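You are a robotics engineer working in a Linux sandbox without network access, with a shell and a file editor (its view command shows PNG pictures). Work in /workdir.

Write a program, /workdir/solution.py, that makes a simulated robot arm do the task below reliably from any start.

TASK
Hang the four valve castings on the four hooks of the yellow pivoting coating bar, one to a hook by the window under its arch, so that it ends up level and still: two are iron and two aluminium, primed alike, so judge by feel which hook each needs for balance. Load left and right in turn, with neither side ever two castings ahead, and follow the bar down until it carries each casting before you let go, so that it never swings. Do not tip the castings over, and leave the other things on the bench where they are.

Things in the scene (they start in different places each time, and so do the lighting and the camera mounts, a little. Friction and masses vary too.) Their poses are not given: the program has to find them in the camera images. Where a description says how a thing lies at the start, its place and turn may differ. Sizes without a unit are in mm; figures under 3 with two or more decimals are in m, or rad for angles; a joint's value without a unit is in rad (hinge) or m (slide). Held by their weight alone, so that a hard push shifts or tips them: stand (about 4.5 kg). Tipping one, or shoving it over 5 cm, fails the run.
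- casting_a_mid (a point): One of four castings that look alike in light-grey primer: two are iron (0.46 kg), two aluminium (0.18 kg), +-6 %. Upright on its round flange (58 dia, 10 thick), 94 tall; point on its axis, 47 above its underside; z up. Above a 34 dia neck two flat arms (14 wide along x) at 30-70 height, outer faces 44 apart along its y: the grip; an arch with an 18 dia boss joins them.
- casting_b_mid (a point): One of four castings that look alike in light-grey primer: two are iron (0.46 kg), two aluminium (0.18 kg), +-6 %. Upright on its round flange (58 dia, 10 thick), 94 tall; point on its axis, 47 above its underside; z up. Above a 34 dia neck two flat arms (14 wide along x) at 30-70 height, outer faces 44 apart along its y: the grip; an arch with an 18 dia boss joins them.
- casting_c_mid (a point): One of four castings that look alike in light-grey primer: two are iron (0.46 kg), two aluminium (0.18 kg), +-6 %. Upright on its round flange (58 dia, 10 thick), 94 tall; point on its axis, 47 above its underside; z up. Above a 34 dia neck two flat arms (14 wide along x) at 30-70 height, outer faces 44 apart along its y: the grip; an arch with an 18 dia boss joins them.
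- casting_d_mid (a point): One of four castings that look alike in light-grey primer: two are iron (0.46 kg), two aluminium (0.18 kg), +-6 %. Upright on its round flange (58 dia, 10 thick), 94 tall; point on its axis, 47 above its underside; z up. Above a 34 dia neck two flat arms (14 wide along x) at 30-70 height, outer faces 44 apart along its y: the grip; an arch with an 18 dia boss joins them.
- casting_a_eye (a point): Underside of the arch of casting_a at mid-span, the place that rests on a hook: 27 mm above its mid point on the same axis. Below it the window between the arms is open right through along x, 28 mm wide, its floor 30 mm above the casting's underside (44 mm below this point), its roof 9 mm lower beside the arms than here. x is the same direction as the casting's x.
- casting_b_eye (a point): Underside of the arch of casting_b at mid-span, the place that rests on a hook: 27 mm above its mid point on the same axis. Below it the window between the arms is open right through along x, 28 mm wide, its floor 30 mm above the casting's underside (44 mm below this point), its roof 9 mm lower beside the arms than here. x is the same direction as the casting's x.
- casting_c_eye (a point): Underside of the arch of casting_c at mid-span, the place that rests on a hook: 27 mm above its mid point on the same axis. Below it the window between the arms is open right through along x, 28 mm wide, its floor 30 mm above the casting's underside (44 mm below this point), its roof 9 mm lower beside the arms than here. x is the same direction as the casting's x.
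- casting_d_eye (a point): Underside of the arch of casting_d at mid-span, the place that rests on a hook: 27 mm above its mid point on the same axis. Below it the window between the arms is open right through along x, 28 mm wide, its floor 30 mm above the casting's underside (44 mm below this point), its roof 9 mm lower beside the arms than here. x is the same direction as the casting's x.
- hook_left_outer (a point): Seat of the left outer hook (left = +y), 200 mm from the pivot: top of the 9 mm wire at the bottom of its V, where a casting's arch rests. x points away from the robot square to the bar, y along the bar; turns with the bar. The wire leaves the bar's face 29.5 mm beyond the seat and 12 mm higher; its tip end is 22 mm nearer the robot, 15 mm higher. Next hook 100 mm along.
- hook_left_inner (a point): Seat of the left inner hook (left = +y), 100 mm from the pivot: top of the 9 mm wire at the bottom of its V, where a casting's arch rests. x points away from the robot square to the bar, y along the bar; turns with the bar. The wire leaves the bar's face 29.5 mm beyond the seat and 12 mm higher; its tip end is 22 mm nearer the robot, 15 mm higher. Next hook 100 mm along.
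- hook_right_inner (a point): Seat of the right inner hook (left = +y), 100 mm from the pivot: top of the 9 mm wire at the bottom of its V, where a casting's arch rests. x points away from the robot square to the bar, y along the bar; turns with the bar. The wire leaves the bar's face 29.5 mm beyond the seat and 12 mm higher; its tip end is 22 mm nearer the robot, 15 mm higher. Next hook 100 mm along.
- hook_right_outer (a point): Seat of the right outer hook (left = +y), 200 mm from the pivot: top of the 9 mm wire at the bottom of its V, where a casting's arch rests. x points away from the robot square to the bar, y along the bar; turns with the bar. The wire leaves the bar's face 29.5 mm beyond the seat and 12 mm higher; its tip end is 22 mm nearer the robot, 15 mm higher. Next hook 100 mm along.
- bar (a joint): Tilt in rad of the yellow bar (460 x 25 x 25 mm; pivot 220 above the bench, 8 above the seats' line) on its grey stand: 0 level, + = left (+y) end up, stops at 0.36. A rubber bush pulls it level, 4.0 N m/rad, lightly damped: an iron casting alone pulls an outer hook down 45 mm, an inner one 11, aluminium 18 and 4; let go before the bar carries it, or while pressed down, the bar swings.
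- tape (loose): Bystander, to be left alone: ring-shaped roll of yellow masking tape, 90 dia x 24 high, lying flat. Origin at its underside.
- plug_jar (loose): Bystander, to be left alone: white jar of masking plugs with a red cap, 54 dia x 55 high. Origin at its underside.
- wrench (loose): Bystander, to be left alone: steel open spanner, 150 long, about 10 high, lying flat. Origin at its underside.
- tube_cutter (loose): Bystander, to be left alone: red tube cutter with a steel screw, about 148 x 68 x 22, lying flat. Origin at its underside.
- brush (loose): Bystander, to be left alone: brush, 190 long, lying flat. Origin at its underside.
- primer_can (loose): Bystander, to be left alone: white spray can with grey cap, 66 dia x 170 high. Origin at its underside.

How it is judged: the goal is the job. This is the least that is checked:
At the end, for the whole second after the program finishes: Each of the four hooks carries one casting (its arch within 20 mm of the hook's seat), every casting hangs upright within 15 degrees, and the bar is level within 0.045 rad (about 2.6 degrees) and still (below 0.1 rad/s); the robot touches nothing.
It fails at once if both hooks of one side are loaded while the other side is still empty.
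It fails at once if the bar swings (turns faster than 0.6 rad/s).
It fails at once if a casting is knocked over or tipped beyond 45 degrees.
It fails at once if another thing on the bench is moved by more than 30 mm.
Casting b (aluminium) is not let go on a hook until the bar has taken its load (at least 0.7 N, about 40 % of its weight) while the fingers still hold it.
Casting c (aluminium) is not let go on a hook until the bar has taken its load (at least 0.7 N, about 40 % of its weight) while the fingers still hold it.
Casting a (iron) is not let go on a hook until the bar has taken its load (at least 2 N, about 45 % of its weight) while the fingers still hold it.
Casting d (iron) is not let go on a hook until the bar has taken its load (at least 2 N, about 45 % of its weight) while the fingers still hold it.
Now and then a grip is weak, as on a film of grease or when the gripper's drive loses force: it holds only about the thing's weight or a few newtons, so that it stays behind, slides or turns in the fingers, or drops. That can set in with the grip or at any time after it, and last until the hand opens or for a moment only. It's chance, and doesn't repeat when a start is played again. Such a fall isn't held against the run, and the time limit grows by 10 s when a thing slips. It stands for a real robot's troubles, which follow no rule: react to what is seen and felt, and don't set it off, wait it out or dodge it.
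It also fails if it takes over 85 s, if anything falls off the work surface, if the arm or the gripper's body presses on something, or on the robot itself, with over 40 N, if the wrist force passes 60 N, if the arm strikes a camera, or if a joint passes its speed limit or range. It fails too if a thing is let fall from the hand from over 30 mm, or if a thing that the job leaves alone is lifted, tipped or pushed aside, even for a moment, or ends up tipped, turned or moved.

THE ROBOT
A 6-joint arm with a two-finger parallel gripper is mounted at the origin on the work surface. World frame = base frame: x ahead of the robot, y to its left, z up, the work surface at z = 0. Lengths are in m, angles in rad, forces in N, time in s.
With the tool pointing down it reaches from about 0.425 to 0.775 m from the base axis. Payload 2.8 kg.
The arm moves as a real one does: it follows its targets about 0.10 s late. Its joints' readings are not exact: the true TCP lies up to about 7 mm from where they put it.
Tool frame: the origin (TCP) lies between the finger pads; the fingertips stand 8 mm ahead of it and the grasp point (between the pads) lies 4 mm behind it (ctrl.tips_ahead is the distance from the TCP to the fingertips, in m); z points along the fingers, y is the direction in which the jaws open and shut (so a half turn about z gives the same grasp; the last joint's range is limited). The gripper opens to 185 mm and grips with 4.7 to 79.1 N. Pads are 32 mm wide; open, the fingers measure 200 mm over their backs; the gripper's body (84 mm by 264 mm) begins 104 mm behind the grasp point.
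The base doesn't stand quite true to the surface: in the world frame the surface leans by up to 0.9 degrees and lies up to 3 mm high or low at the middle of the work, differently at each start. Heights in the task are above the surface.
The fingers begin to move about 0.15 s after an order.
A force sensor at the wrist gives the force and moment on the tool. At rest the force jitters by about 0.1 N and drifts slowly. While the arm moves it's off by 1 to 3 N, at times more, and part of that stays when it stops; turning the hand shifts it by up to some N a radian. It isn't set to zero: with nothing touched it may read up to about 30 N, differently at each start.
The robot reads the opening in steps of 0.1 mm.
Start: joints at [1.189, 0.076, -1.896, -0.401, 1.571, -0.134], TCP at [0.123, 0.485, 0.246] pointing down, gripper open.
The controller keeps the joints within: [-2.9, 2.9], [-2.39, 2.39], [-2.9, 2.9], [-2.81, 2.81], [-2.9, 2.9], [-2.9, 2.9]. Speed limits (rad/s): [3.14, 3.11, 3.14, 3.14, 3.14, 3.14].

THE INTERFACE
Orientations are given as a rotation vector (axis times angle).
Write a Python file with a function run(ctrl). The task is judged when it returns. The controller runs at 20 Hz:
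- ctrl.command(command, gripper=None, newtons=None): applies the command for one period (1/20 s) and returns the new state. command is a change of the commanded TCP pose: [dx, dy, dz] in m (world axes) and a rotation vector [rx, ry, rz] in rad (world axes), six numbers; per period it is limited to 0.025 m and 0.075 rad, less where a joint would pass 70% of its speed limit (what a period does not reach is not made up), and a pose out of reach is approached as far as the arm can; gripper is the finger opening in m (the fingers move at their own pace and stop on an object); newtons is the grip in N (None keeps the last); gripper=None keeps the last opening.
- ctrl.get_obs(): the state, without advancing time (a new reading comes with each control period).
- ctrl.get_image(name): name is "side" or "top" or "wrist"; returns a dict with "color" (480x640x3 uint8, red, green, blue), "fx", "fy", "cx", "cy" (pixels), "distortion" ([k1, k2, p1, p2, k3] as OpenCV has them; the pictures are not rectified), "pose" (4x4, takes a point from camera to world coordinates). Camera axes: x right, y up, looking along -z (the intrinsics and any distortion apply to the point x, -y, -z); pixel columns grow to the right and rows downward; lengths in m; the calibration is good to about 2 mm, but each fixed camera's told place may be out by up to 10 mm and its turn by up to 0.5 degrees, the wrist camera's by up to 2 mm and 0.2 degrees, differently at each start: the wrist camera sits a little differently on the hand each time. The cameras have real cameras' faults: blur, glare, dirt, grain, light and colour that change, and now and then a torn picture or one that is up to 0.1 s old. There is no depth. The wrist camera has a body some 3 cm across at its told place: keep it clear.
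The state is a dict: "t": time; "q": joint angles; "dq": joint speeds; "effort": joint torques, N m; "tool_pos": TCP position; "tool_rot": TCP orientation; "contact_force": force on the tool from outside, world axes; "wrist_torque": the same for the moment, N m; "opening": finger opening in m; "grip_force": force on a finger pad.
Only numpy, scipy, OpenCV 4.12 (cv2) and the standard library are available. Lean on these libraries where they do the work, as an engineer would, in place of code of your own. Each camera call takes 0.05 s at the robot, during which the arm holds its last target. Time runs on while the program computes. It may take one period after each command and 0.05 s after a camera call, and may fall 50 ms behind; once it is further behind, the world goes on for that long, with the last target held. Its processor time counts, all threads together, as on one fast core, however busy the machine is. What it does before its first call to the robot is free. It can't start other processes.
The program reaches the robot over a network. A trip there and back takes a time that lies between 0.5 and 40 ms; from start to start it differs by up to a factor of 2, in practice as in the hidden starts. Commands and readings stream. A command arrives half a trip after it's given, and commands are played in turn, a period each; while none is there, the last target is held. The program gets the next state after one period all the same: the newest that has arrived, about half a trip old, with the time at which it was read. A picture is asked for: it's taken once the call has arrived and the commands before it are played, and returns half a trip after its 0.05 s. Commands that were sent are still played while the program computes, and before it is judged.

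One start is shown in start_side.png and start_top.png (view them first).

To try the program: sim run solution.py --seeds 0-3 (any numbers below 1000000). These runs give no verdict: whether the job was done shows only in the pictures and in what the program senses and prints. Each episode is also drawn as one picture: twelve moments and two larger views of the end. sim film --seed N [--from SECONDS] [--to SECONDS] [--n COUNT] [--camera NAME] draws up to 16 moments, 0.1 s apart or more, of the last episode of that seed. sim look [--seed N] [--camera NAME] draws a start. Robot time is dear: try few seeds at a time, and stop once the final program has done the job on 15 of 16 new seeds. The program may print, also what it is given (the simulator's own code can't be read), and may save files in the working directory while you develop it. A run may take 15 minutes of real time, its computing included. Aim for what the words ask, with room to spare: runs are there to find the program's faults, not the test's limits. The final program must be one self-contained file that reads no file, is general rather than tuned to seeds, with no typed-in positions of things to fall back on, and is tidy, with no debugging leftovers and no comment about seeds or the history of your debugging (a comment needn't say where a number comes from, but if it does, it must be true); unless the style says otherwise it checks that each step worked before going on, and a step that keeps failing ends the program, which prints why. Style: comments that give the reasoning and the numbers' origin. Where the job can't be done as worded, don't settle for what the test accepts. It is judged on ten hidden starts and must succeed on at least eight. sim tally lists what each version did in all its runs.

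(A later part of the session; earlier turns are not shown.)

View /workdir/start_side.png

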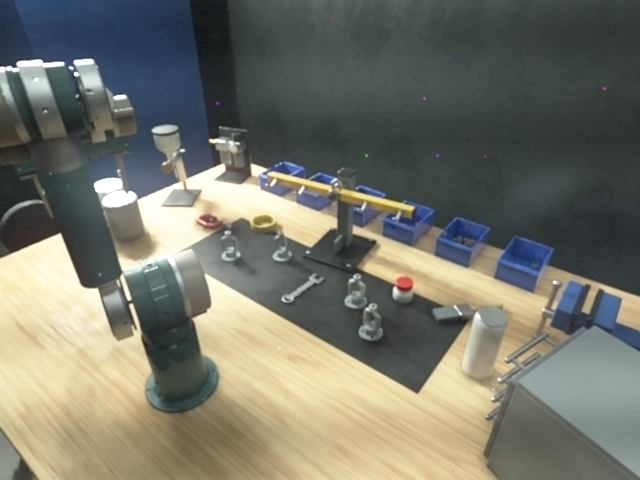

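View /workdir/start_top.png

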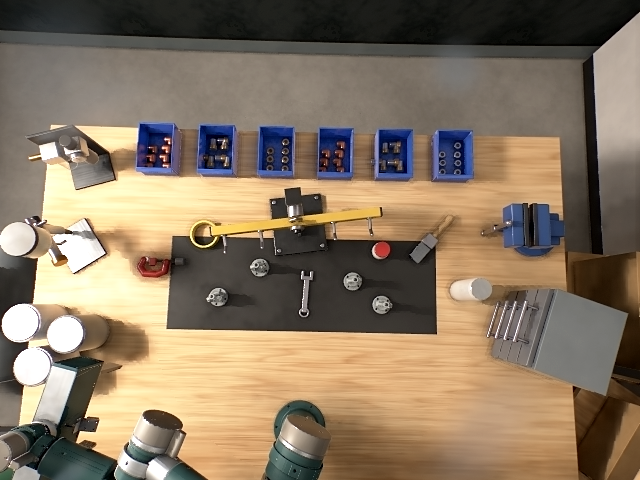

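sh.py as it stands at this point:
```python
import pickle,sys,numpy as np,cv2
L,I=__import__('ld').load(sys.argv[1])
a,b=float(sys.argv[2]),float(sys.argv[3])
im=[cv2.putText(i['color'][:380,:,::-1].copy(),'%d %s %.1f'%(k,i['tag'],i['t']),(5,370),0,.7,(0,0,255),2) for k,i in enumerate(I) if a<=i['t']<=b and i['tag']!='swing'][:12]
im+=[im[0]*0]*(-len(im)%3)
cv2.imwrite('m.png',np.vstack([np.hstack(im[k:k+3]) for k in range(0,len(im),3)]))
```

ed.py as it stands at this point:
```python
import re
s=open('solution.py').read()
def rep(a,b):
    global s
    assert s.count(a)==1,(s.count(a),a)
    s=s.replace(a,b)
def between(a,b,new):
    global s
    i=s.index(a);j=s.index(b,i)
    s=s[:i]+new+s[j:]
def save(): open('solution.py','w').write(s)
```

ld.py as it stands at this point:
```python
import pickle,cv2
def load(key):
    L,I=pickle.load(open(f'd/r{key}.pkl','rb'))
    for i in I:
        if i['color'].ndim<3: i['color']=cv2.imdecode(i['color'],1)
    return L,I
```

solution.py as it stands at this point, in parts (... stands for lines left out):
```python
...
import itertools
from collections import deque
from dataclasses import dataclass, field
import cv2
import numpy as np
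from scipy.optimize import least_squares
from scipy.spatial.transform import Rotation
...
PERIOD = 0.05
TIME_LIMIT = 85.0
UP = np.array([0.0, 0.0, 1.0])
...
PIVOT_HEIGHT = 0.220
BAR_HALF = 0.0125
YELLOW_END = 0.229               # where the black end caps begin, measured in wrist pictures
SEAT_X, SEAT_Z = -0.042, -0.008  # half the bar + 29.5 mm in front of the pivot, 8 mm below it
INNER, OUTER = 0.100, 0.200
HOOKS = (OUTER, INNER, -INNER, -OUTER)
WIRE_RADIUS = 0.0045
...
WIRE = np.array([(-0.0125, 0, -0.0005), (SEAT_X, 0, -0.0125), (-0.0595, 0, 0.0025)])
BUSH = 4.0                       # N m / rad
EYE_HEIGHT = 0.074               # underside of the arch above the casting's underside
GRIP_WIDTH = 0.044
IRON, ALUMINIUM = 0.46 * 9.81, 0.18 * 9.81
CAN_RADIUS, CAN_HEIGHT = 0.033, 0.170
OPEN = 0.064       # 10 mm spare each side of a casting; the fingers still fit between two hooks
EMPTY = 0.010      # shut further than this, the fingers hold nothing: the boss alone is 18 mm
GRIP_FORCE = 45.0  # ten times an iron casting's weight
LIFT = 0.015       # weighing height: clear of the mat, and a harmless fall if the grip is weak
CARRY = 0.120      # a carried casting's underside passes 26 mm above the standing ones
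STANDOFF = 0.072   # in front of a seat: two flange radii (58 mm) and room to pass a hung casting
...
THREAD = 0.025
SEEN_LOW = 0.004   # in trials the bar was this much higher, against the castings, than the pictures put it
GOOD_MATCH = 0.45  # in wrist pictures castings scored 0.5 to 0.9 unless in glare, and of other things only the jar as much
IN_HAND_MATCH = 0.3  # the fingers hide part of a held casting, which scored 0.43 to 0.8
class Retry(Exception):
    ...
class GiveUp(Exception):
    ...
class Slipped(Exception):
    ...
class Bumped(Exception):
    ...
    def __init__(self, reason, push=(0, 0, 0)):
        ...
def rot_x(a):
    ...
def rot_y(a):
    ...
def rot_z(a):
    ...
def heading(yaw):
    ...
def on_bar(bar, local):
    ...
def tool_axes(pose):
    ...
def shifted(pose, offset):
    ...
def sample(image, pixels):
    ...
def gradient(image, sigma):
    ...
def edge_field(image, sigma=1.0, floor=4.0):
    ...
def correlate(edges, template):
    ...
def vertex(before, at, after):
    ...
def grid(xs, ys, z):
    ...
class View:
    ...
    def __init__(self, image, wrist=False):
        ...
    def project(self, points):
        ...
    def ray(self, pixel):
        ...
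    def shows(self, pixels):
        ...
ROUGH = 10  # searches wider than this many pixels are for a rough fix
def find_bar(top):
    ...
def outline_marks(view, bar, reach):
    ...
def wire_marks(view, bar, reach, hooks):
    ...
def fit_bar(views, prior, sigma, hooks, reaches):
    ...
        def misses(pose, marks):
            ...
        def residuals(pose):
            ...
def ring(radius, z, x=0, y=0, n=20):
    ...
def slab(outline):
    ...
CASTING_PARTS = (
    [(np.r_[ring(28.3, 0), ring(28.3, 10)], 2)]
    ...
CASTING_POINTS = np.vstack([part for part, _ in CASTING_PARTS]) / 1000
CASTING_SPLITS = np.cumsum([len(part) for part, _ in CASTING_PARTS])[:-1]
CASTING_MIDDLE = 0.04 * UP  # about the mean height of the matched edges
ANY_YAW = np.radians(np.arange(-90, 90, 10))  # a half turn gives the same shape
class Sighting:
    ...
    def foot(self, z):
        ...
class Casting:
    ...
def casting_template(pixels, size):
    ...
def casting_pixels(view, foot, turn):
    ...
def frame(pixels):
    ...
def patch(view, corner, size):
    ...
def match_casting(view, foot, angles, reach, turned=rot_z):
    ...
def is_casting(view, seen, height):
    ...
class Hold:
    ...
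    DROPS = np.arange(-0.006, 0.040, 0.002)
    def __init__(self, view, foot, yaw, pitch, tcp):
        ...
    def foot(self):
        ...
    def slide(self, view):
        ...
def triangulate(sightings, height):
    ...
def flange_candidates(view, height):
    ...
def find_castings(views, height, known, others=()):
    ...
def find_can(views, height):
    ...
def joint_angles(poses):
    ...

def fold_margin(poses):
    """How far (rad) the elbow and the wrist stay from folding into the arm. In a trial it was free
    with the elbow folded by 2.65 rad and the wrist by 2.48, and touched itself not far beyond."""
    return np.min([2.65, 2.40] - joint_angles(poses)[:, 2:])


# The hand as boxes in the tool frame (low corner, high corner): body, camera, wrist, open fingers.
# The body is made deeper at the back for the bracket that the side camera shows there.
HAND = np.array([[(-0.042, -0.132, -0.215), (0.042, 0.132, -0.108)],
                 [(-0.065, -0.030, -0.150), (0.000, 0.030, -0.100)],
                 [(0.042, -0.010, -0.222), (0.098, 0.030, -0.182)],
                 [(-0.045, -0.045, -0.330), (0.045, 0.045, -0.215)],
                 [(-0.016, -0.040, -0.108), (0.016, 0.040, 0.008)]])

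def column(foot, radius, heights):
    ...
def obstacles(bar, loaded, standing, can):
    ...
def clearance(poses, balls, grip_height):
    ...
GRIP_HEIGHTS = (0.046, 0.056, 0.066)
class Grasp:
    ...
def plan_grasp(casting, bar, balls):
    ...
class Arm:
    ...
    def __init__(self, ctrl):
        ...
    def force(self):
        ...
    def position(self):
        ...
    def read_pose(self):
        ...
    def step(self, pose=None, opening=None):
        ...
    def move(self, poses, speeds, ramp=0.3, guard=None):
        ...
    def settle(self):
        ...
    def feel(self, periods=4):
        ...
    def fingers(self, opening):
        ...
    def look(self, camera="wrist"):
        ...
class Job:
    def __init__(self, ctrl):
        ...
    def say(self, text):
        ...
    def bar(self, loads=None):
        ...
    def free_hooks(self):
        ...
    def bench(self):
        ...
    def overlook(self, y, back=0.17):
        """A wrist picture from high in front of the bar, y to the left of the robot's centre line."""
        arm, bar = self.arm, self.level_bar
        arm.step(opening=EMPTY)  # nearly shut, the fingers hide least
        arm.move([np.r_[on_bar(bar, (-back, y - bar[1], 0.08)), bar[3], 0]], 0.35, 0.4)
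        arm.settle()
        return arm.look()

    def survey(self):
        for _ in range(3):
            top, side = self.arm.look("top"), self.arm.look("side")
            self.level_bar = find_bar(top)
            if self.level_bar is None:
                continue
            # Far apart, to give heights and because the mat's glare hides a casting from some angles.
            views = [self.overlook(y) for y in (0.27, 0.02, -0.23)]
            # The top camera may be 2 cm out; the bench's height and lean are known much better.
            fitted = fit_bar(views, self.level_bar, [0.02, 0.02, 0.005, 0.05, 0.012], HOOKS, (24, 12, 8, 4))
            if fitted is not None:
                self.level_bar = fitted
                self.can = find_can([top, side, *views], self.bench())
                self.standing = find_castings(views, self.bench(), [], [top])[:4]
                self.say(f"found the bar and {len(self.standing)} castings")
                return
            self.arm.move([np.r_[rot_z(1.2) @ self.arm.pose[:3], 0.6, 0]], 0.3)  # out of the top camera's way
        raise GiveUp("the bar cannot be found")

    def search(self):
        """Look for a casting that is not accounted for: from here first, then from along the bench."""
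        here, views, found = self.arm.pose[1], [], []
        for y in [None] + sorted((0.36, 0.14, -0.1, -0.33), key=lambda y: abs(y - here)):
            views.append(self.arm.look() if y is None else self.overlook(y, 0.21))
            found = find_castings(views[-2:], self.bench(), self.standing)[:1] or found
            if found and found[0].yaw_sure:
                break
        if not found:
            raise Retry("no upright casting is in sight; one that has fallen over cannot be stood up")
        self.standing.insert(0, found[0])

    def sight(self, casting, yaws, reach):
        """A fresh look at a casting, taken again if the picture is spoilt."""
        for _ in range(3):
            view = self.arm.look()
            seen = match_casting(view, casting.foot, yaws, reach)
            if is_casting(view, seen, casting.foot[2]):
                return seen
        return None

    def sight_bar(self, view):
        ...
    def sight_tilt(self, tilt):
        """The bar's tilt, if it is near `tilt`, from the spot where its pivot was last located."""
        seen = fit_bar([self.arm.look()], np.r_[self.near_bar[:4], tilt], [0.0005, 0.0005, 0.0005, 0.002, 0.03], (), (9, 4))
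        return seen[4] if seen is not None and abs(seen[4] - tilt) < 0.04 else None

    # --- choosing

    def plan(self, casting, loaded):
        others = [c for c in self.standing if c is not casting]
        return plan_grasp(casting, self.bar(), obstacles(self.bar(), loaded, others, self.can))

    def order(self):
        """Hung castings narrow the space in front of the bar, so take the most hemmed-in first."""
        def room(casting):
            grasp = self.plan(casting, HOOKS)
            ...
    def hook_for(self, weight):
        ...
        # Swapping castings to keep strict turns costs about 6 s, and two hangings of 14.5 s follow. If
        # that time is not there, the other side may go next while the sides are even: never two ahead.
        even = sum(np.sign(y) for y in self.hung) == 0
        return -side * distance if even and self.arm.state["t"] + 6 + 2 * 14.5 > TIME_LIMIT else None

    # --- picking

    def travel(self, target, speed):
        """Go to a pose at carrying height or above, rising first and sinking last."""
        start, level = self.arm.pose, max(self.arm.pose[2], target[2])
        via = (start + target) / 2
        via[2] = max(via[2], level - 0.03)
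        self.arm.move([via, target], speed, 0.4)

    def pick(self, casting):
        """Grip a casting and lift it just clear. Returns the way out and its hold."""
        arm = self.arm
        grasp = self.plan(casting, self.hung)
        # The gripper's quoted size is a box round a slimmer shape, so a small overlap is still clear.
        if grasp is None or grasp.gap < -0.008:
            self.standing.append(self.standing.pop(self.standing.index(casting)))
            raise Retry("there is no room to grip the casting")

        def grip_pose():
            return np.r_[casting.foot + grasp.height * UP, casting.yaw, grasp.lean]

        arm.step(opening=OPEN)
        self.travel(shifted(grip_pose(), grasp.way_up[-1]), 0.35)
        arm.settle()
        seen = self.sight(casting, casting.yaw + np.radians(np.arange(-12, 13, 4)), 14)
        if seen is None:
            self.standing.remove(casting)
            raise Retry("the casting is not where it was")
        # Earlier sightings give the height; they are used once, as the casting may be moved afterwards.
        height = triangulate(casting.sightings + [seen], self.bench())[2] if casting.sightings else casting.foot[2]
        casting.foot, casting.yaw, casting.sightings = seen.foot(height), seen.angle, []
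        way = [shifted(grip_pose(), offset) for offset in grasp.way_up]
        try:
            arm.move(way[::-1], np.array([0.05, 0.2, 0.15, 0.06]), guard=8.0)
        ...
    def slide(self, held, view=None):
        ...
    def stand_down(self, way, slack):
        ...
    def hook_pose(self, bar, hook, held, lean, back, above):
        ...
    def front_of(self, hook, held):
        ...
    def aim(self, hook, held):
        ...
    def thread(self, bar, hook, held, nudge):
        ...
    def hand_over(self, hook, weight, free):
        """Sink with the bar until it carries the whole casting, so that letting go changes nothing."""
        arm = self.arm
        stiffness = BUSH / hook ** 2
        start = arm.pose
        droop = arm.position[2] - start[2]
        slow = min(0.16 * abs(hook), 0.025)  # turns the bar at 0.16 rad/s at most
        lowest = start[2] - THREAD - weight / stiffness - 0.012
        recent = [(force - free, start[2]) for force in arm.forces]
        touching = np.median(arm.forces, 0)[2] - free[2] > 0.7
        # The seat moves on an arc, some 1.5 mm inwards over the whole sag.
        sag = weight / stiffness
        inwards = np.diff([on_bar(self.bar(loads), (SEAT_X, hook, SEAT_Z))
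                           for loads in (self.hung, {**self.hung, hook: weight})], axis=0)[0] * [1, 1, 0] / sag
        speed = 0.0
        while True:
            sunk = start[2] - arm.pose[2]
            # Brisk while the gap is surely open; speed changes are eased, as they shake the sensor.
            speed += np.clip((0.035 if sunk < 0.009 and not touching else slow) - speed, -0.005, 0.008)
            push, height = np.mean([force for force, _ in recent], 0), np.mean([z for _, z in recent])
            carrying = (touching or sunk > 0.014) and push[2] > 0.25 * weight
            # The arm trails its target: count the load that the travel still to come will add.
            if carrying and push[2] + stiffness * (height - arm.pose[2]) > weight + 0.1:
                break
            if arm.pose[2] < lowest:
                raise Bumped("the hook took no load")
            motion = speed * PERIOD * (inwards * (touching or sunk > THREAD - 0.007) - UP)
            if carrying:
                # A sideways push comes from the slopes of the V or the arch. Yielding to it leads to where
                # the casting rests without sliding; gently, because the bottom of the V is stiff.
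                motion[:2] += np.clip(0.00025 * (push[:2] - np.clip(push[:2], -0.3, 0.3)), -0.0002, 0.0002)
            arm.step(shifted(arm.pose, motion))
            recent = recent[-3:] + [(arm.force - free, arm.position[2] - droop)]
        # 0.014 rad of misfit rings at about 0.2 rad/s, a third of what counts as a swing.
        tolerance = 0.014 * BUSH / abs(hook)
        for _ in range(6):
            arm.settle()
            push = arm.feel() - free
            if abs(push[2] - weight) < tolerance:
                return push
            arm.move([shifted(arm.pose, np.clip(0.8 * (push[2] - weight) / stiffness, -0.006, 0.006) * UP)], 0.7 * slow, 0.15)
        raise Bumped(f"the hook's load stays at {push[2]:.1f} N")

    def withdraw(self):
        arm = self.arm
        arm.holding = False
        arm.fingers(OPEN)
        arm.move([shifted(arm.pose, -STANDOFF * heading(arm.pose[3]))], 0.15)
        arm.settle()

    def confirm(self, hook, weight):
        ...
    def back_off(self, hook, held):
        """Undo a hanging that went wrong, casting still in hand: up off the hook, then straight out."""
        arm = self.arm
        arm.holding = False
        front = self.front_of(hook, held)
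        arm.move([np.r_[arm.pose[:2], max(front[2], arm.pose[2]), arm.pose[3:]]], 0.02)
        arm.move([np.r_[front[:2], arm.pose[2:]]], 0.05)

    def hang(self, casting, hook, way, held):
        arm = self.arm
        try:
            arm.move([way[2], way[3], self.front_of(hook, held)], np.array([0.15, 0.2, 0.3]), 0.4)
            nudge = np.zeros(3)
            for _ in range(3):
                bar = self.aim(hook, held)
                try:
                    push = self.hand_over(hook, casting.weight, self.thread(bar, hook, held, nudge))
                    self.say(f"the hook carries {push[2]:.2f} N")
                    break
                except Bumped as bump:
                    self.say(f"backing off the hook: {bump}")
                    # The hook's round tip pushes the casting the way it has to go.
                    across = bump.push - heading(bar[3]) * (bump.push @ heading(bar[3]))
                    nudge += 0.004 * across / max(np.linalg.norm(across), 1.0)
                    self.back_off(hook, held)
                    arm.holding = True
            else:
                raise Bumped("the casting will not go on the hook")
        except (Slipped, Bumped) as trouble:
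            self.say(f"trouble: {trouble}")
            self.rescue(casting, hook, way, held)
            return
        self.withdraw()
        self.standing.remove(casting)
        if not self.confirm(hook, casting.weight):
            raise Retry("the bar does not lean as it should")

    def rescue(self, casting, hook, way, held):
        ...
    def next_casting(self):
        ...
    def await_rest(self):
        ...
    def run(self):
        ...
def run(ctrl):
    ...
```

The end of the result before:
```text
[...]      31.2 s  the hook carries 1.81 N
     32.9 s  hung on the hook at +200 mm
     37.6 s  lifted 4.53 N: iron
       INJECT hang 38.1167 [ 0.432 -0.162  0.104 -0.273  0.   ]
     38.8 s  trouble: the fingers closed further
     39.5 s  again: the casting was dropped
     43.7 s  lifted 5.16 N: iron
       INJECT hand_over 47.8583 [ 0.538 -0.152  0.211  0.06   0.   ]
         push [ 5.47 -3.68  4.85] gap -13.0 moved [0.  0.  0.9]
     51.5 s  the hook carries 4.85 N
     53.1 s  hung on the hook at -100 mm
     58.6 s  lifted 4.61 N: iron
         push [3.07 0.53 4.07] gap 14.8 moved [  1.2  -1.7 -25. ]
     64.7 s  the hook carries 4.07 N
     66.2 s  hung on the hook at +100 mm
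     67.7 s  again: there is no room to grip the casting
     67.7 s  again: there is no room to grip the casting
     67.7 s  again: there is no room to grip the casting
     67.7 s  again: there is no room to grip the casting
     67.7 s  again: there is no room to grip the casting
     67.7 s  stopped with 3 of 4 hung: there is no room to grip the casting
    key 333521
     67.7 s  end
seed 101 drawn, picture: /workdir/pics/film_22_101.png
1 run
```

```bash
cd /workdir; python3 sh.py 333521 12.5 21; cp m.png m2.png; python3 sh.py 333521 66 70
```

View /workdir/m2.png

View /workdir/pics/film_22_101.png

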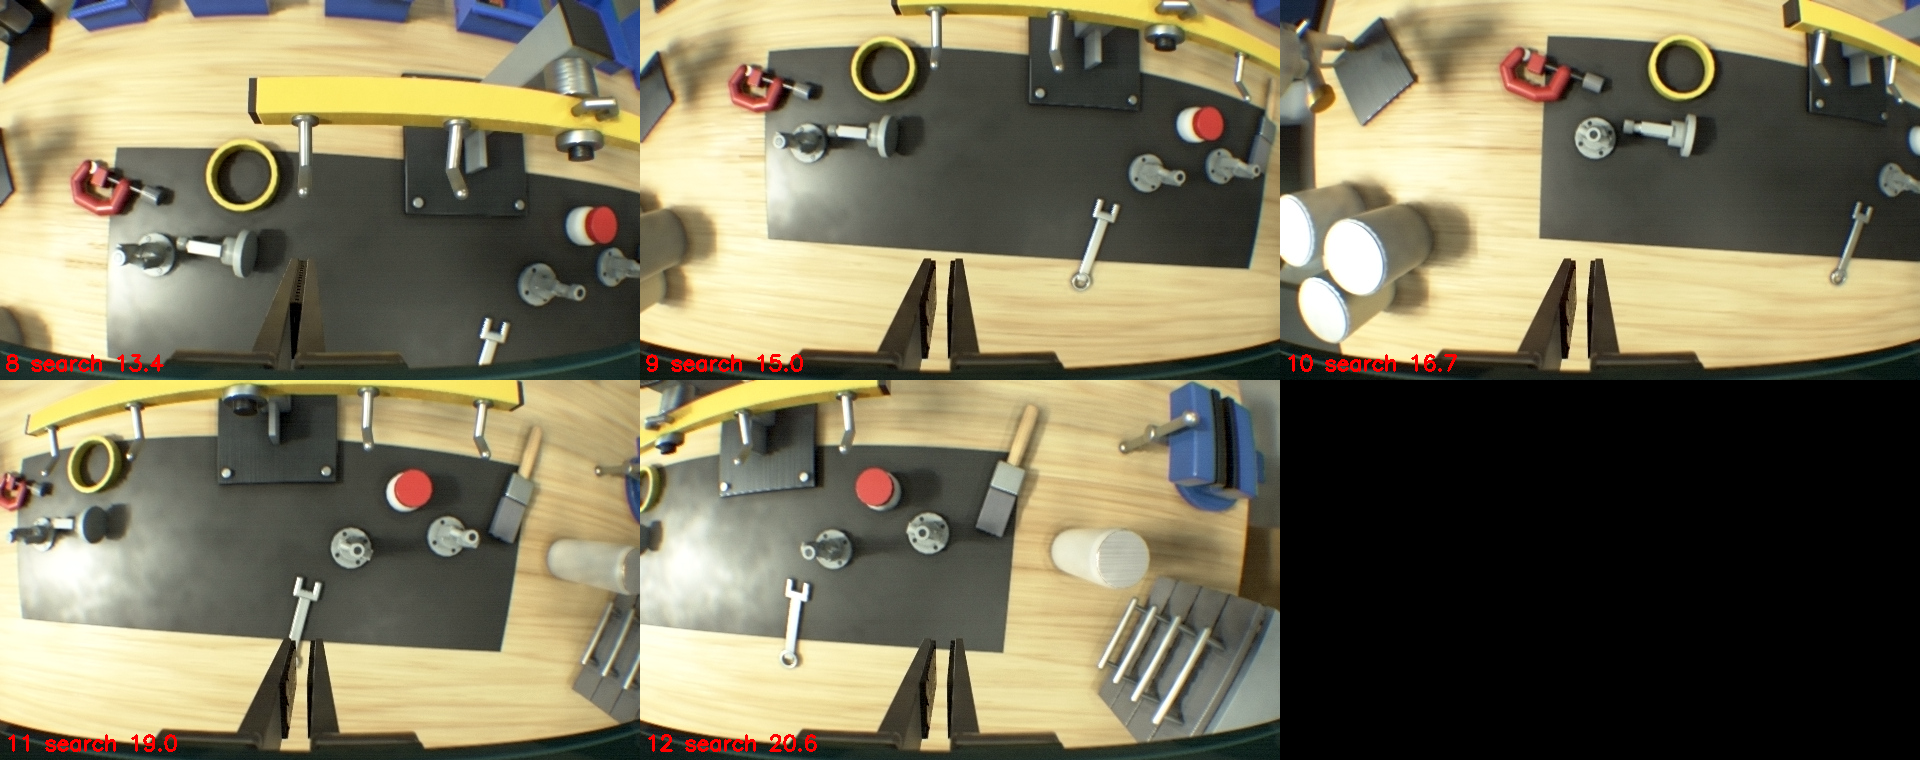

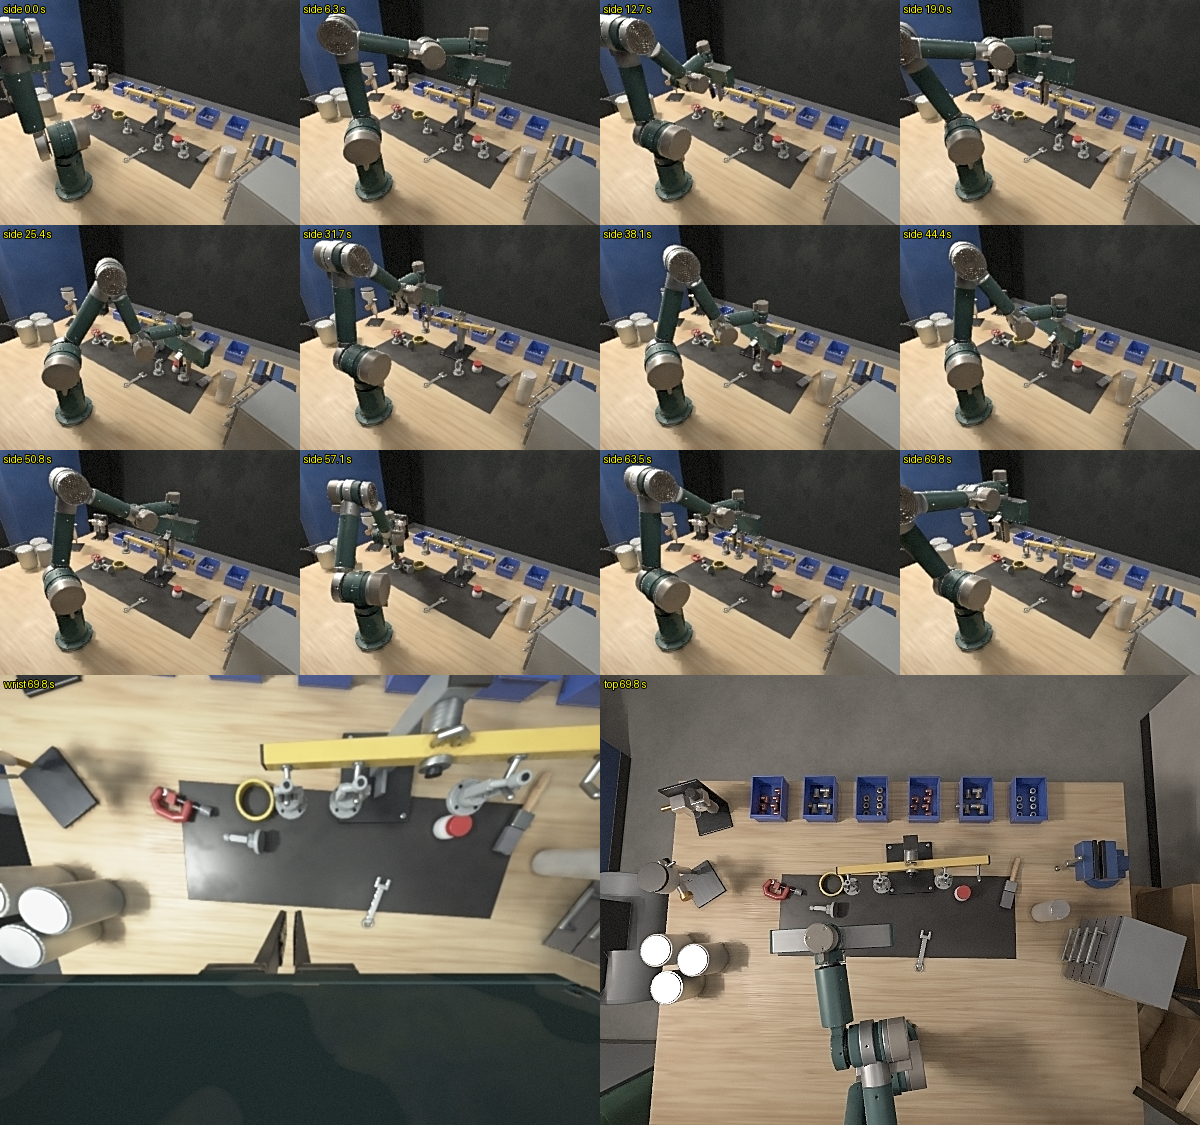

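```bash
cd /workdir; cat > e9.py <<'E'
import ed
from ed import rep,between,save
rep('''            found = find_castings(views[-2:], self.bench(), self.standing)[:1] or found
''','''            found = [c for c in find_castings(views[-2:], self.bench(), self.standing) if not self.is_hung(c)] or found
''')
rep('''    def sight(self, casting''','''    def is_hung(self, casting):
        """Seen from far enough, a casting on a hook passes for one standing on the bench behind it."""
        seen = casting.sightings[0]
        middles = [on_bar(self.bar(), (SEAT_X, y, SEAT_Z)) - EYE_HEIGHT * UP + CASTING_MIDDLE for y in self.hung]
        return any(np.linalg.norm(np.cross(m - seen.origin, seen.ray)) < 0.03 * np.linalg.norm(seen.ray) for m in middles)

    def sight(self, casting''')
rep('''            self.standing.append(self.standing.pop(self.standing.index(casting)))
''','''            self.standing.remove(casting)
            self.standing.append(casting)  # the others first: they may be what is in the way
''')
rep("def travel(self, target, speed):","def travel(self, target):")
rep('"""Go to a pose at carrying height or above, rising first and sinking last."""','"""Go to a pose at carrying height, doing most of any sinking in the second half."""')
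rep("self.arm.move([via, target], speed, 0.4)","self.arm.move([via, target], 0.35, 0.4)")
rep("grasp.way_up[-1]), 0.35)","grasp.way_up[-1]))")
rep("""        # 0.014 rad of misfit rings at about 0.2 rad/s, a third of what counts as a swing.""",
"""        # The bar rings at about 12 rad/s, so 0.014 rad of misfit gives 0.17 rad/s; a swing is 0.6.""")
rep("""    def plan(self, casting, loaded):
""","""    def plan(self, casting, loaded):
        \"\"\"The grasp for a casting, with castings hanging on the `loaded` hooks.\"\"\"
""")
rep("""    def hang(self, casting, hook, way, held):
""","""    def hang(self, casting, hook, way, held):
        \"\"\"Carry a gripped casting to its hook, thread it on (three tries), hand it over and let go.\"\"\"
""")
rep("""    def withdraw(self):
""","""    def withdraw(self):
        \"\"\"Open, and draw the fingers straight back on either side of the casting.\"\"\"
""")
rep("""    def survey(self):
""","""    def survey(self):
        \"\"\"Locate the bar, the can and the castings.\"\"\"
""")
rep('''# The hand as boxes in the tool frame (low corner, high corner): body, camera, wrist, open fingers.
# The body is made deeper at the back for the bracket that the side camera shows there.''','''# The hand as boxes in the tool frame (low corner, high corner): the body as quoted, the bracket that
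# the side camera shows at its back, the wrist camera at its told place, the wrist, the open fingers.''')
save()
E
python3 e9.py; awk 'length>125{print FILENAME": "FNR": "length}' solution.py; sed -n 1,70p solution.py; sim run solution.py --seeds 200-207 | grep -v -e drawn -e printed
```

```text
solution.py: 215: 128
solution.py: 1023: 126
"""Hang four valve castings on the pivoting coating bar so that it ends level and still.

Plan
  1. Find the bar, the castings and the tall spray can: roughly in the fixed cameras, then by
     fitting their known shapes to three wrist pictures.
  2. Pick each casting by its two flat arms, leaning the hand back as far as is needed to keep it
     off the bar, and weigh it with the wrist sensor.
  3. Iron goes on the inner hooks, aluminium on the outer ones. Only mirror-image loads balance,
     and of the two such layouts this one bends the bush least and is least upset by the +-6 %
     spread of the masses (0.024 rad at worst, against the 0.045 allowed).
  4. Thread the window over the hook, sink until the hook carries the whole weight, then let go.

Every close move is aimed with the wrist camera from a few centimetres away, so the arm's own
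position error (up to 7 mm) is common to the look and the move and drops out.
Units are m, rad, N and s. Sizes come from the task description unless a comment says otherwise.
"""
import itertools
from collections import deque
from dataclasses import dataclass, field

import cv2
import numpy as np
from scipy.optimize import least_squares
from scipy.spatial.transform import Rotation

cv2.setNumThreads(1)  # the time of all threads is charged, so more of them gain nothing

PERIOD = 0.05
TIME_LIMIT = 85.0
UP = np.array([0.0, 0.0, 1.0])

# Bar frame: origin at the pivot, x away from the robot, y to the left along the bar.
PIVOT_HEIGHT = 0.220
BAR_HALF = 0.0125
YELLOW_END = 0.229               # where the black end caps begin, measured in wrist pictures
SEAT_X, SEAT_Z = -0.042, -0.008  # half the bar + 29.5 mm in front of the pivot, 8 mm below it
INNER, OUTER = 0.100, 0.200
HOOKS = (OUTER, INNER, -INNER, -OUTER)
WIRE_RADIUS = 0.0045
# Centre line of a hook's wire: root, bend, centre of the rounded tip.
WIRE = np.array([(-0.0125, 0, -0.0005), (SEAT_X, 0, -0.0125), (-0.0595, 0, 0.0025)])
BUSH = 4.0                       # N m / rad

EYE_HEIGHT = 0.074               # underside of the arch above the casting's underside
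GRIP_WIDTH = 0.044
IRON, ALUMINIUM = 0.46 * 9.81, 0.18 * 9.81
CAN_RADIUS, CAN_HEIGHT = 0.033, 0.170

OPEN = 0.064       # 10 mm spare each side of a casting; the fingers still fit between two hooks
EMPTY = 0.010      # shut further than this, the fingers hold nothing: the boss alone is 18 mm
GRIP_FORCE = 45.0  # ten times an iron casting's weight
LIFT = 0.015       # weighing height: clear of the mat, and a harmless fall if the grip is weak
CARRY = 0.120      # a carried casting's underside passes 26 mm above the standing ones
STANDOFF = 0.072   # in front of a seat: two flange radii (58 mm) and room to pass a hung casting
# The hook reaches from 9 mm below its seat to 15 mm above, and the window is 44 mm high:
# with the arch 25 mm above the seat there are 10 mm to spare both above and below.
THREAD = 0.025
SEEN_LOW = 0.004   # in trials the bar was this much higher, against the castings, than the pictures put it
GOOD_MATCH = 0.45  # in wrist pictures castings scored 0.5 to 0.9 unless in glare, and of other things only the jar as much
IN_HAND_MATCH = 0.3  # the fingers hide part of a held casting, which scored 0.43 to 0.8


class Retry(Exception):
    """A step did not work, and the hand is empty again."""


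class GiveUp(Exception):
    """The job cannot go on."""


seed 200: ran (63.04 s, 0.88 s of it while the program computed)
  peaks (forces smoothed over 0.04 s; joint_speed as a share of its limit): {'wrist_N': 6.19, 'joint_speed': 0.42}
      5.1 s  found the bar and 4 castings
     12.3 s  again: the casting did not come up properly: it stayed behind
     15.9 s  lifted 4.47 N: iron
     22.3 s  the hook carries 4.87 N
     23.8 s  hung on the hook at +100 mm
     28.9 s  lifted 4.65 N: iron
     35.3 s  the hook carries 4.60 N
     36.7 s  hung on the hook at -100 mm
     41.1 s  lifted 2.16 N: aluminium
     46.6 s  the hook carries 1.82 N
     48.3 s  hung on the hook at +200 mm
     52.4 s  lifted 2.07 N: aluminium
     59.4 s  the hook carries 1.66 N
     60.9 s  hung on the hook at -200 mm
     61.7 s  done: the bar is still, at -0.001 rad
seed 201: ran (63.16 s, 0.98 s of it while the program computed)
  peaks (forces smoothed over 0.04 s; joint_speed as a share of its limit): {'wrist_N': 6.36, 'joint_speed': 0.36}
      4.9 s  found the bar and 4 castings
     10.7 s  lifted 4.01 N: iron
     16.5 s  the hook carries 4.07 N
     18.0 s  hung on the hook at +100 mm
     22.3 s  lifted 4.66 N: iron
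     28.2 s  the hook carries 4.58 N
     29.7 s  hung on the hook at -100 mm
     34.2 s  lifted 1.87 N: aluminium
     41.0 s  the hook carries 1.62 N
     42.6 s  hung on the hook at +200 mm
     48.9 s  again: the casting did not come up properly: the grip has lost its force
     52.5 s  lifted 2.01 N: aluminium
     59.4 s  the hook carries 1.63 N
     60.9 s  hung on the hook at -200 mm
     61.8 s  done: the bar is still, at +0.001 rad
seed 202: ran (63.95 s, 0.86 s of it while the program computed)
  peaks (forces smoothed over 0.04 s; joint_speed as a share of its limit): {'wrist_N': 6.32, 'joint_speed': 0.47}
      5.3 s  found the bar and 4 castings
     10.4 s  lifted 1.96 N: aluminium
     17.0 s  the hook carries 1.63 N
     18.4 s  hung on the hook at -200 mm
     23.0 s  lifted 1.77 N: aluminium
     28.8 s  the hook carries 1.95 N
     30.3 s  hung on the hook at +200 mm
     35.3 s  lifted 5.00 N: iron
     41.5 s  the hook carries 4.37 N
     43.0 s  hung on the hook at -100 mm
     50.4 s  again: the casting did not come up properly: 5.7 N is neither iron nor aluminium
     54.1 s  lifted 5.17 N: iron
     60.4 s  the hook carries 4.60 N
     61.8 s  hung on the hook at +100 mm
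     62.6 s  done: the bar is still, at -0.002 rad
seed 203: ran (61.95 s, 1.43 s of it while the program computed)
  peaks (forces smoothed over 0.04 s; joint_speed as a share of its limit): {'wrist_N': 7.1, 'joint_speed': 0.45}
      5.6 s  found the bar and 3 castings
     10.9 s  lifted 2.03 N: aluminium
     17.4 s  the hook carries 1.53 N
     18.9 s  hung on the hook at +200 mm
     23.8 s  lifted 4.65 N: iron
     29.8 s  the hook carries 4.07 N
     31.3 s  hung on the hook at -100 mm
     35.6 s  lifted 4.28 N: iron
     42.9 s  the hook carries 4.60 N
     44.4 s  hung on the hook at +100 mm
     50.7 s  lifted 2.02 N: aluminium
     58.2 s  the hook carries 1.97 N
     59.8 s  hung on the hook at -200 mm
     60.6 s  done: the bar is still, at +0.003 rad
seed 204: ran (61.53 s, 0.82 s of it while the program computed)
  peaks (forces smoothed over 0.04 s; joint_speed as a share of its limit): {'wrist_N': 6.12, 'joint_speed': 0.37}
      5.3 s  found the bar and 4 castings
     10.8 s  lifted 4.46 N: iron
     17.0 s  the hook carries 4.69 N
     18.7 s  hung on the hook at +100 mm
     23.3 s  lifted 4.94 N: iron
     29.3 s  the hook carries 4.27 N
     30.8 s  hung on the hook at -100 mm
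     35.5 s  lifted 1.65 N: aluminium
     45.1 s  the hook carries 1.60 N
     46.9 s  hung on the hook at +200 mm
     51.1 s  lifted 1.92 N: aluminium
     57.7 s  the hook carries 1.80 N
     59.3 s  hung on the hook at -200 mm
     60.2 s  done: the bar is still, at -0.001 rad
seed 205: ran (69.82 s, 0.84 s of it while the program computed)
  peaks (forces smoothed over 0.04 s; joint_speed as a share of its limit): {'wrist_N': 6.16, 'joint_speed': 0.46}
      5.5 s  found the bar and 4 castings
     10.6 s  lifted 2.33 N: aluminium
     16.9 s  the hook carries 1.57 N
     18.4 s  hung on the hook at +200 mm
     23.4 s  lifted 4.69 N: iron
     29.5 s  the hook carries 4.67 N
     30.9 s  hung on the hook at -100 mm
     35.1 s  lifted 4.59 N: iron
     44.9 s  backing off the hook: the hook's load stays at 5.8 N
     48.6 s  the casting has slid 3 mm
     53.2 s  the hook carries 4.24 N
     54.7 s  hung on the hook at +100 mm
     59.1 s  lifted 2.40 N: aluminium
     66.1 s  the hook carries 1.91 N
     67.6 s  hung on the hook at -200 mm
     68.5 s  done: the bar is still, at +0.005 rad
seed 206: ran (60.5 s, 0.99 s of it while the program computed)
  peaks (forces smoothed over 0.04 s; joint_speed as a share of its limit): {'wrist_N': 6.02, 'joint_speed': 0.49}
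      5.4 s  found the bar and 4 castings
     11.9 s  lifted 2.00 N: aluminium
     20.5 s  the hook carries 1.77 N
     21.9 s  hung on the hook at -200 mm
     26.6 s  lifted 2.18 N: aluminium
     32.8 s  the hook carries 1.72 N
     34.2 s  hung on the hook at +200 mm
     38.8 s  lifted 4.94 N: iron
     44.6 s  the hook carries 4.68 N
     46.1 s  hung on the hook at -100 mm
     50.2 s  lifted 4.57 N: iron
     56.9 s  the hook carries 4.22 N
     58.3 s  hung on the hook at +100 mm
     59.2 s  done: the bar is still, at +0.003 rad
seed 207: ran (65.84 s, 0.89 s of it while the program computed)
  peaks (forces smoothed over 0.04 s; joint_speed as a share of its limit): {'wrist_N': 6.31, 'joint_speed': 0.49}
      5.3 s  found the bar and 4 castings
     11.0 s  lifted 1.97 N: aluminium
     14.1 s  the casting has slid 7 mm
     18.4 s  the hook carries 1.74 N
     19.9 s  hung on the hook at +200 mm
     24.3 s  lifted 4.94 N: iron
     30.7 s  the hook carries 4.64 N
     32.2 s  hung on the hook at -100 mm
     36.8 s  lifted 2.38 N: aluminium
     39.6 s  again: this side needs the other metal
     43.6 s  lifted 4.59 N: iron
     49.9 s  the hook carries 4.90 N
     51.4 s  hung on the hook at +100 mm
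     55.4 s  lifted 1.90 N: aluminium
     62.0 s  the hook carries 1.90 N
     63.7 s  hung on the hook at -200 mm
     64.5 s  done: the bar is still, at +0.001 rad
8 run
```

```bash
cd /workdir; cat > t16.py <<'E'
import ld,glob,itertools,numpy as np
np.set_printoptions(precision=1,suppress=True,linewidth=220)
for key in (380311,349516,349456,360565,376793,384393,353008,350228):
  L,I=ld.load(key)
  for t,g in itertools.groupby(enumerate(L),lambda l:l[1]['tag']):
    if t!='hand_over':continue
    g=list(g);k=g[0][0];f0=np.mean([l['contact_force'] for l in L[k-5:k]],0);z0=L[k-1]['cmd'][2];o=[]
    for z,h in itertools.groupby([l for _,l in g],lambda l:round(l['cmd'][2],6)):
        h=list(h)
        if len(h)>5:o.append('%.1f(%.1f)%s'%((z-z0)*1e3,(h[-1]['tool_pos'][2]-z)*1e3,np.mean([l['contact_force'] for l in h[-4:]],0)-f0))
    print(key,*o)
E
python3 t16.py; sim film --seed 205 --from 38 --to 47 --n 8 --camera wrist
```

```text
380311 -32.2(0.8)[2.5 2.7 3.7] -33.8(0.9)[3.5 3.3 4.1]
380311 -38.2(0.6)[1.3 1.3 1.8]
380311 -43.3(0.6)[-0.4 -0.3  1.5] -45.5(0.8)[-0.6 -1.6  2.6] -39.5(0.4)[0.6 0.8 1.3] -43.3(1.0)[ 0.2 -0.5  2.2] -40.0(0.5)[0.4 1.  1.5]
380311 -29.0(0.9)[ 2.1 -0.1  4.1]
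349516 -35.8(0.6)[0.7 0.7 1.9]
349516 -33.2(0.5)[0.7 0.6 2.2] -29.5(0.5)[0.5 0.1 1.1] -34.6(1.2)[ 1.7 -0.7  1.8]
349516 -36.2(0.7)[1.5 0.6 4.9]
349516 -29.8(0.9)[ 2.5 -1.4  4.4]
349456 -29.0(0.9)[2.1 0.3 4.1]
349456 -39.5(0.6)[1.2 0.2 2.1] -36.7(0.6)[ 1.  -0.   1.9]
349456 -30.6(0.6)[-1.4  1.2  4.4]
349456 -40.8(0.6)[0.8 0.4 2. ]
360565 -33.0(0.9)[1.9 0.9 4.7]
360565 -33.3(0.5)[0.9 0.7 1.8]
360565 -43.2(0.5)[1.1 0.2 2.5] -37.2(0.4)[ 0.9 -0.5  1.4] -39.9(1.6)[1.3 0.1 1.8]
360565 -27.4(0.9)[ 2.7 -0.6  4.3]
376793 -35.7(0.4)[-0.7  0.8  1.9]
376793 -27.6(0.9)[2.  1.8 3.2] -28.7(1.0)[3.3 0.9 3.8]
376793 -30.6(0.6)[-1.2  0.3  4.6]
376793 -35.8(0.6)[0.5 0.7 1.7]
384393 -42.0(0.5)[-0.6  0.6  2. ]
384393 -42.0(0.6)[0.3 0.2 2.1] -39.3(0.5)[0.6 0.8 1.3] -43.4(1.1)[0.7 0.8 1.9]
384393 -34.6(1.0)[0.6 0.9 4. ]
384393 -35.4(0.8)[-1.   0.5  4.6]
353008 -37.0(0.6)[1.1 0.1 1.8]
353008 -38.2(0.5)[1.  0.1 1.8]
353008 -29.0(0.7)[0.2 2.6 3.5] -30.9(0.8)[-0.1  3.2  4.2]
353008 -33.0(0.9)[ 0.2 -0.5  4.3]
350228 -37.0(0.5)[0.8 0.4 1.7]
350228 -37.0(0.5)[-2.6 -1.2  4.7]
350228 -30.6(0.8)[-0.   2.5  5.2] -29.3(-0.9)[4.4 0.8 4.9]
350228 -44.5(0.6)[ 0.4 -1.3  2.1] -41.6(0.5)[ 0.8 -1.5  1.4] -44.8(2.1)[-0.4 -0.8  1.5]
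picture: /workdir/pics/part_3_205.png
```

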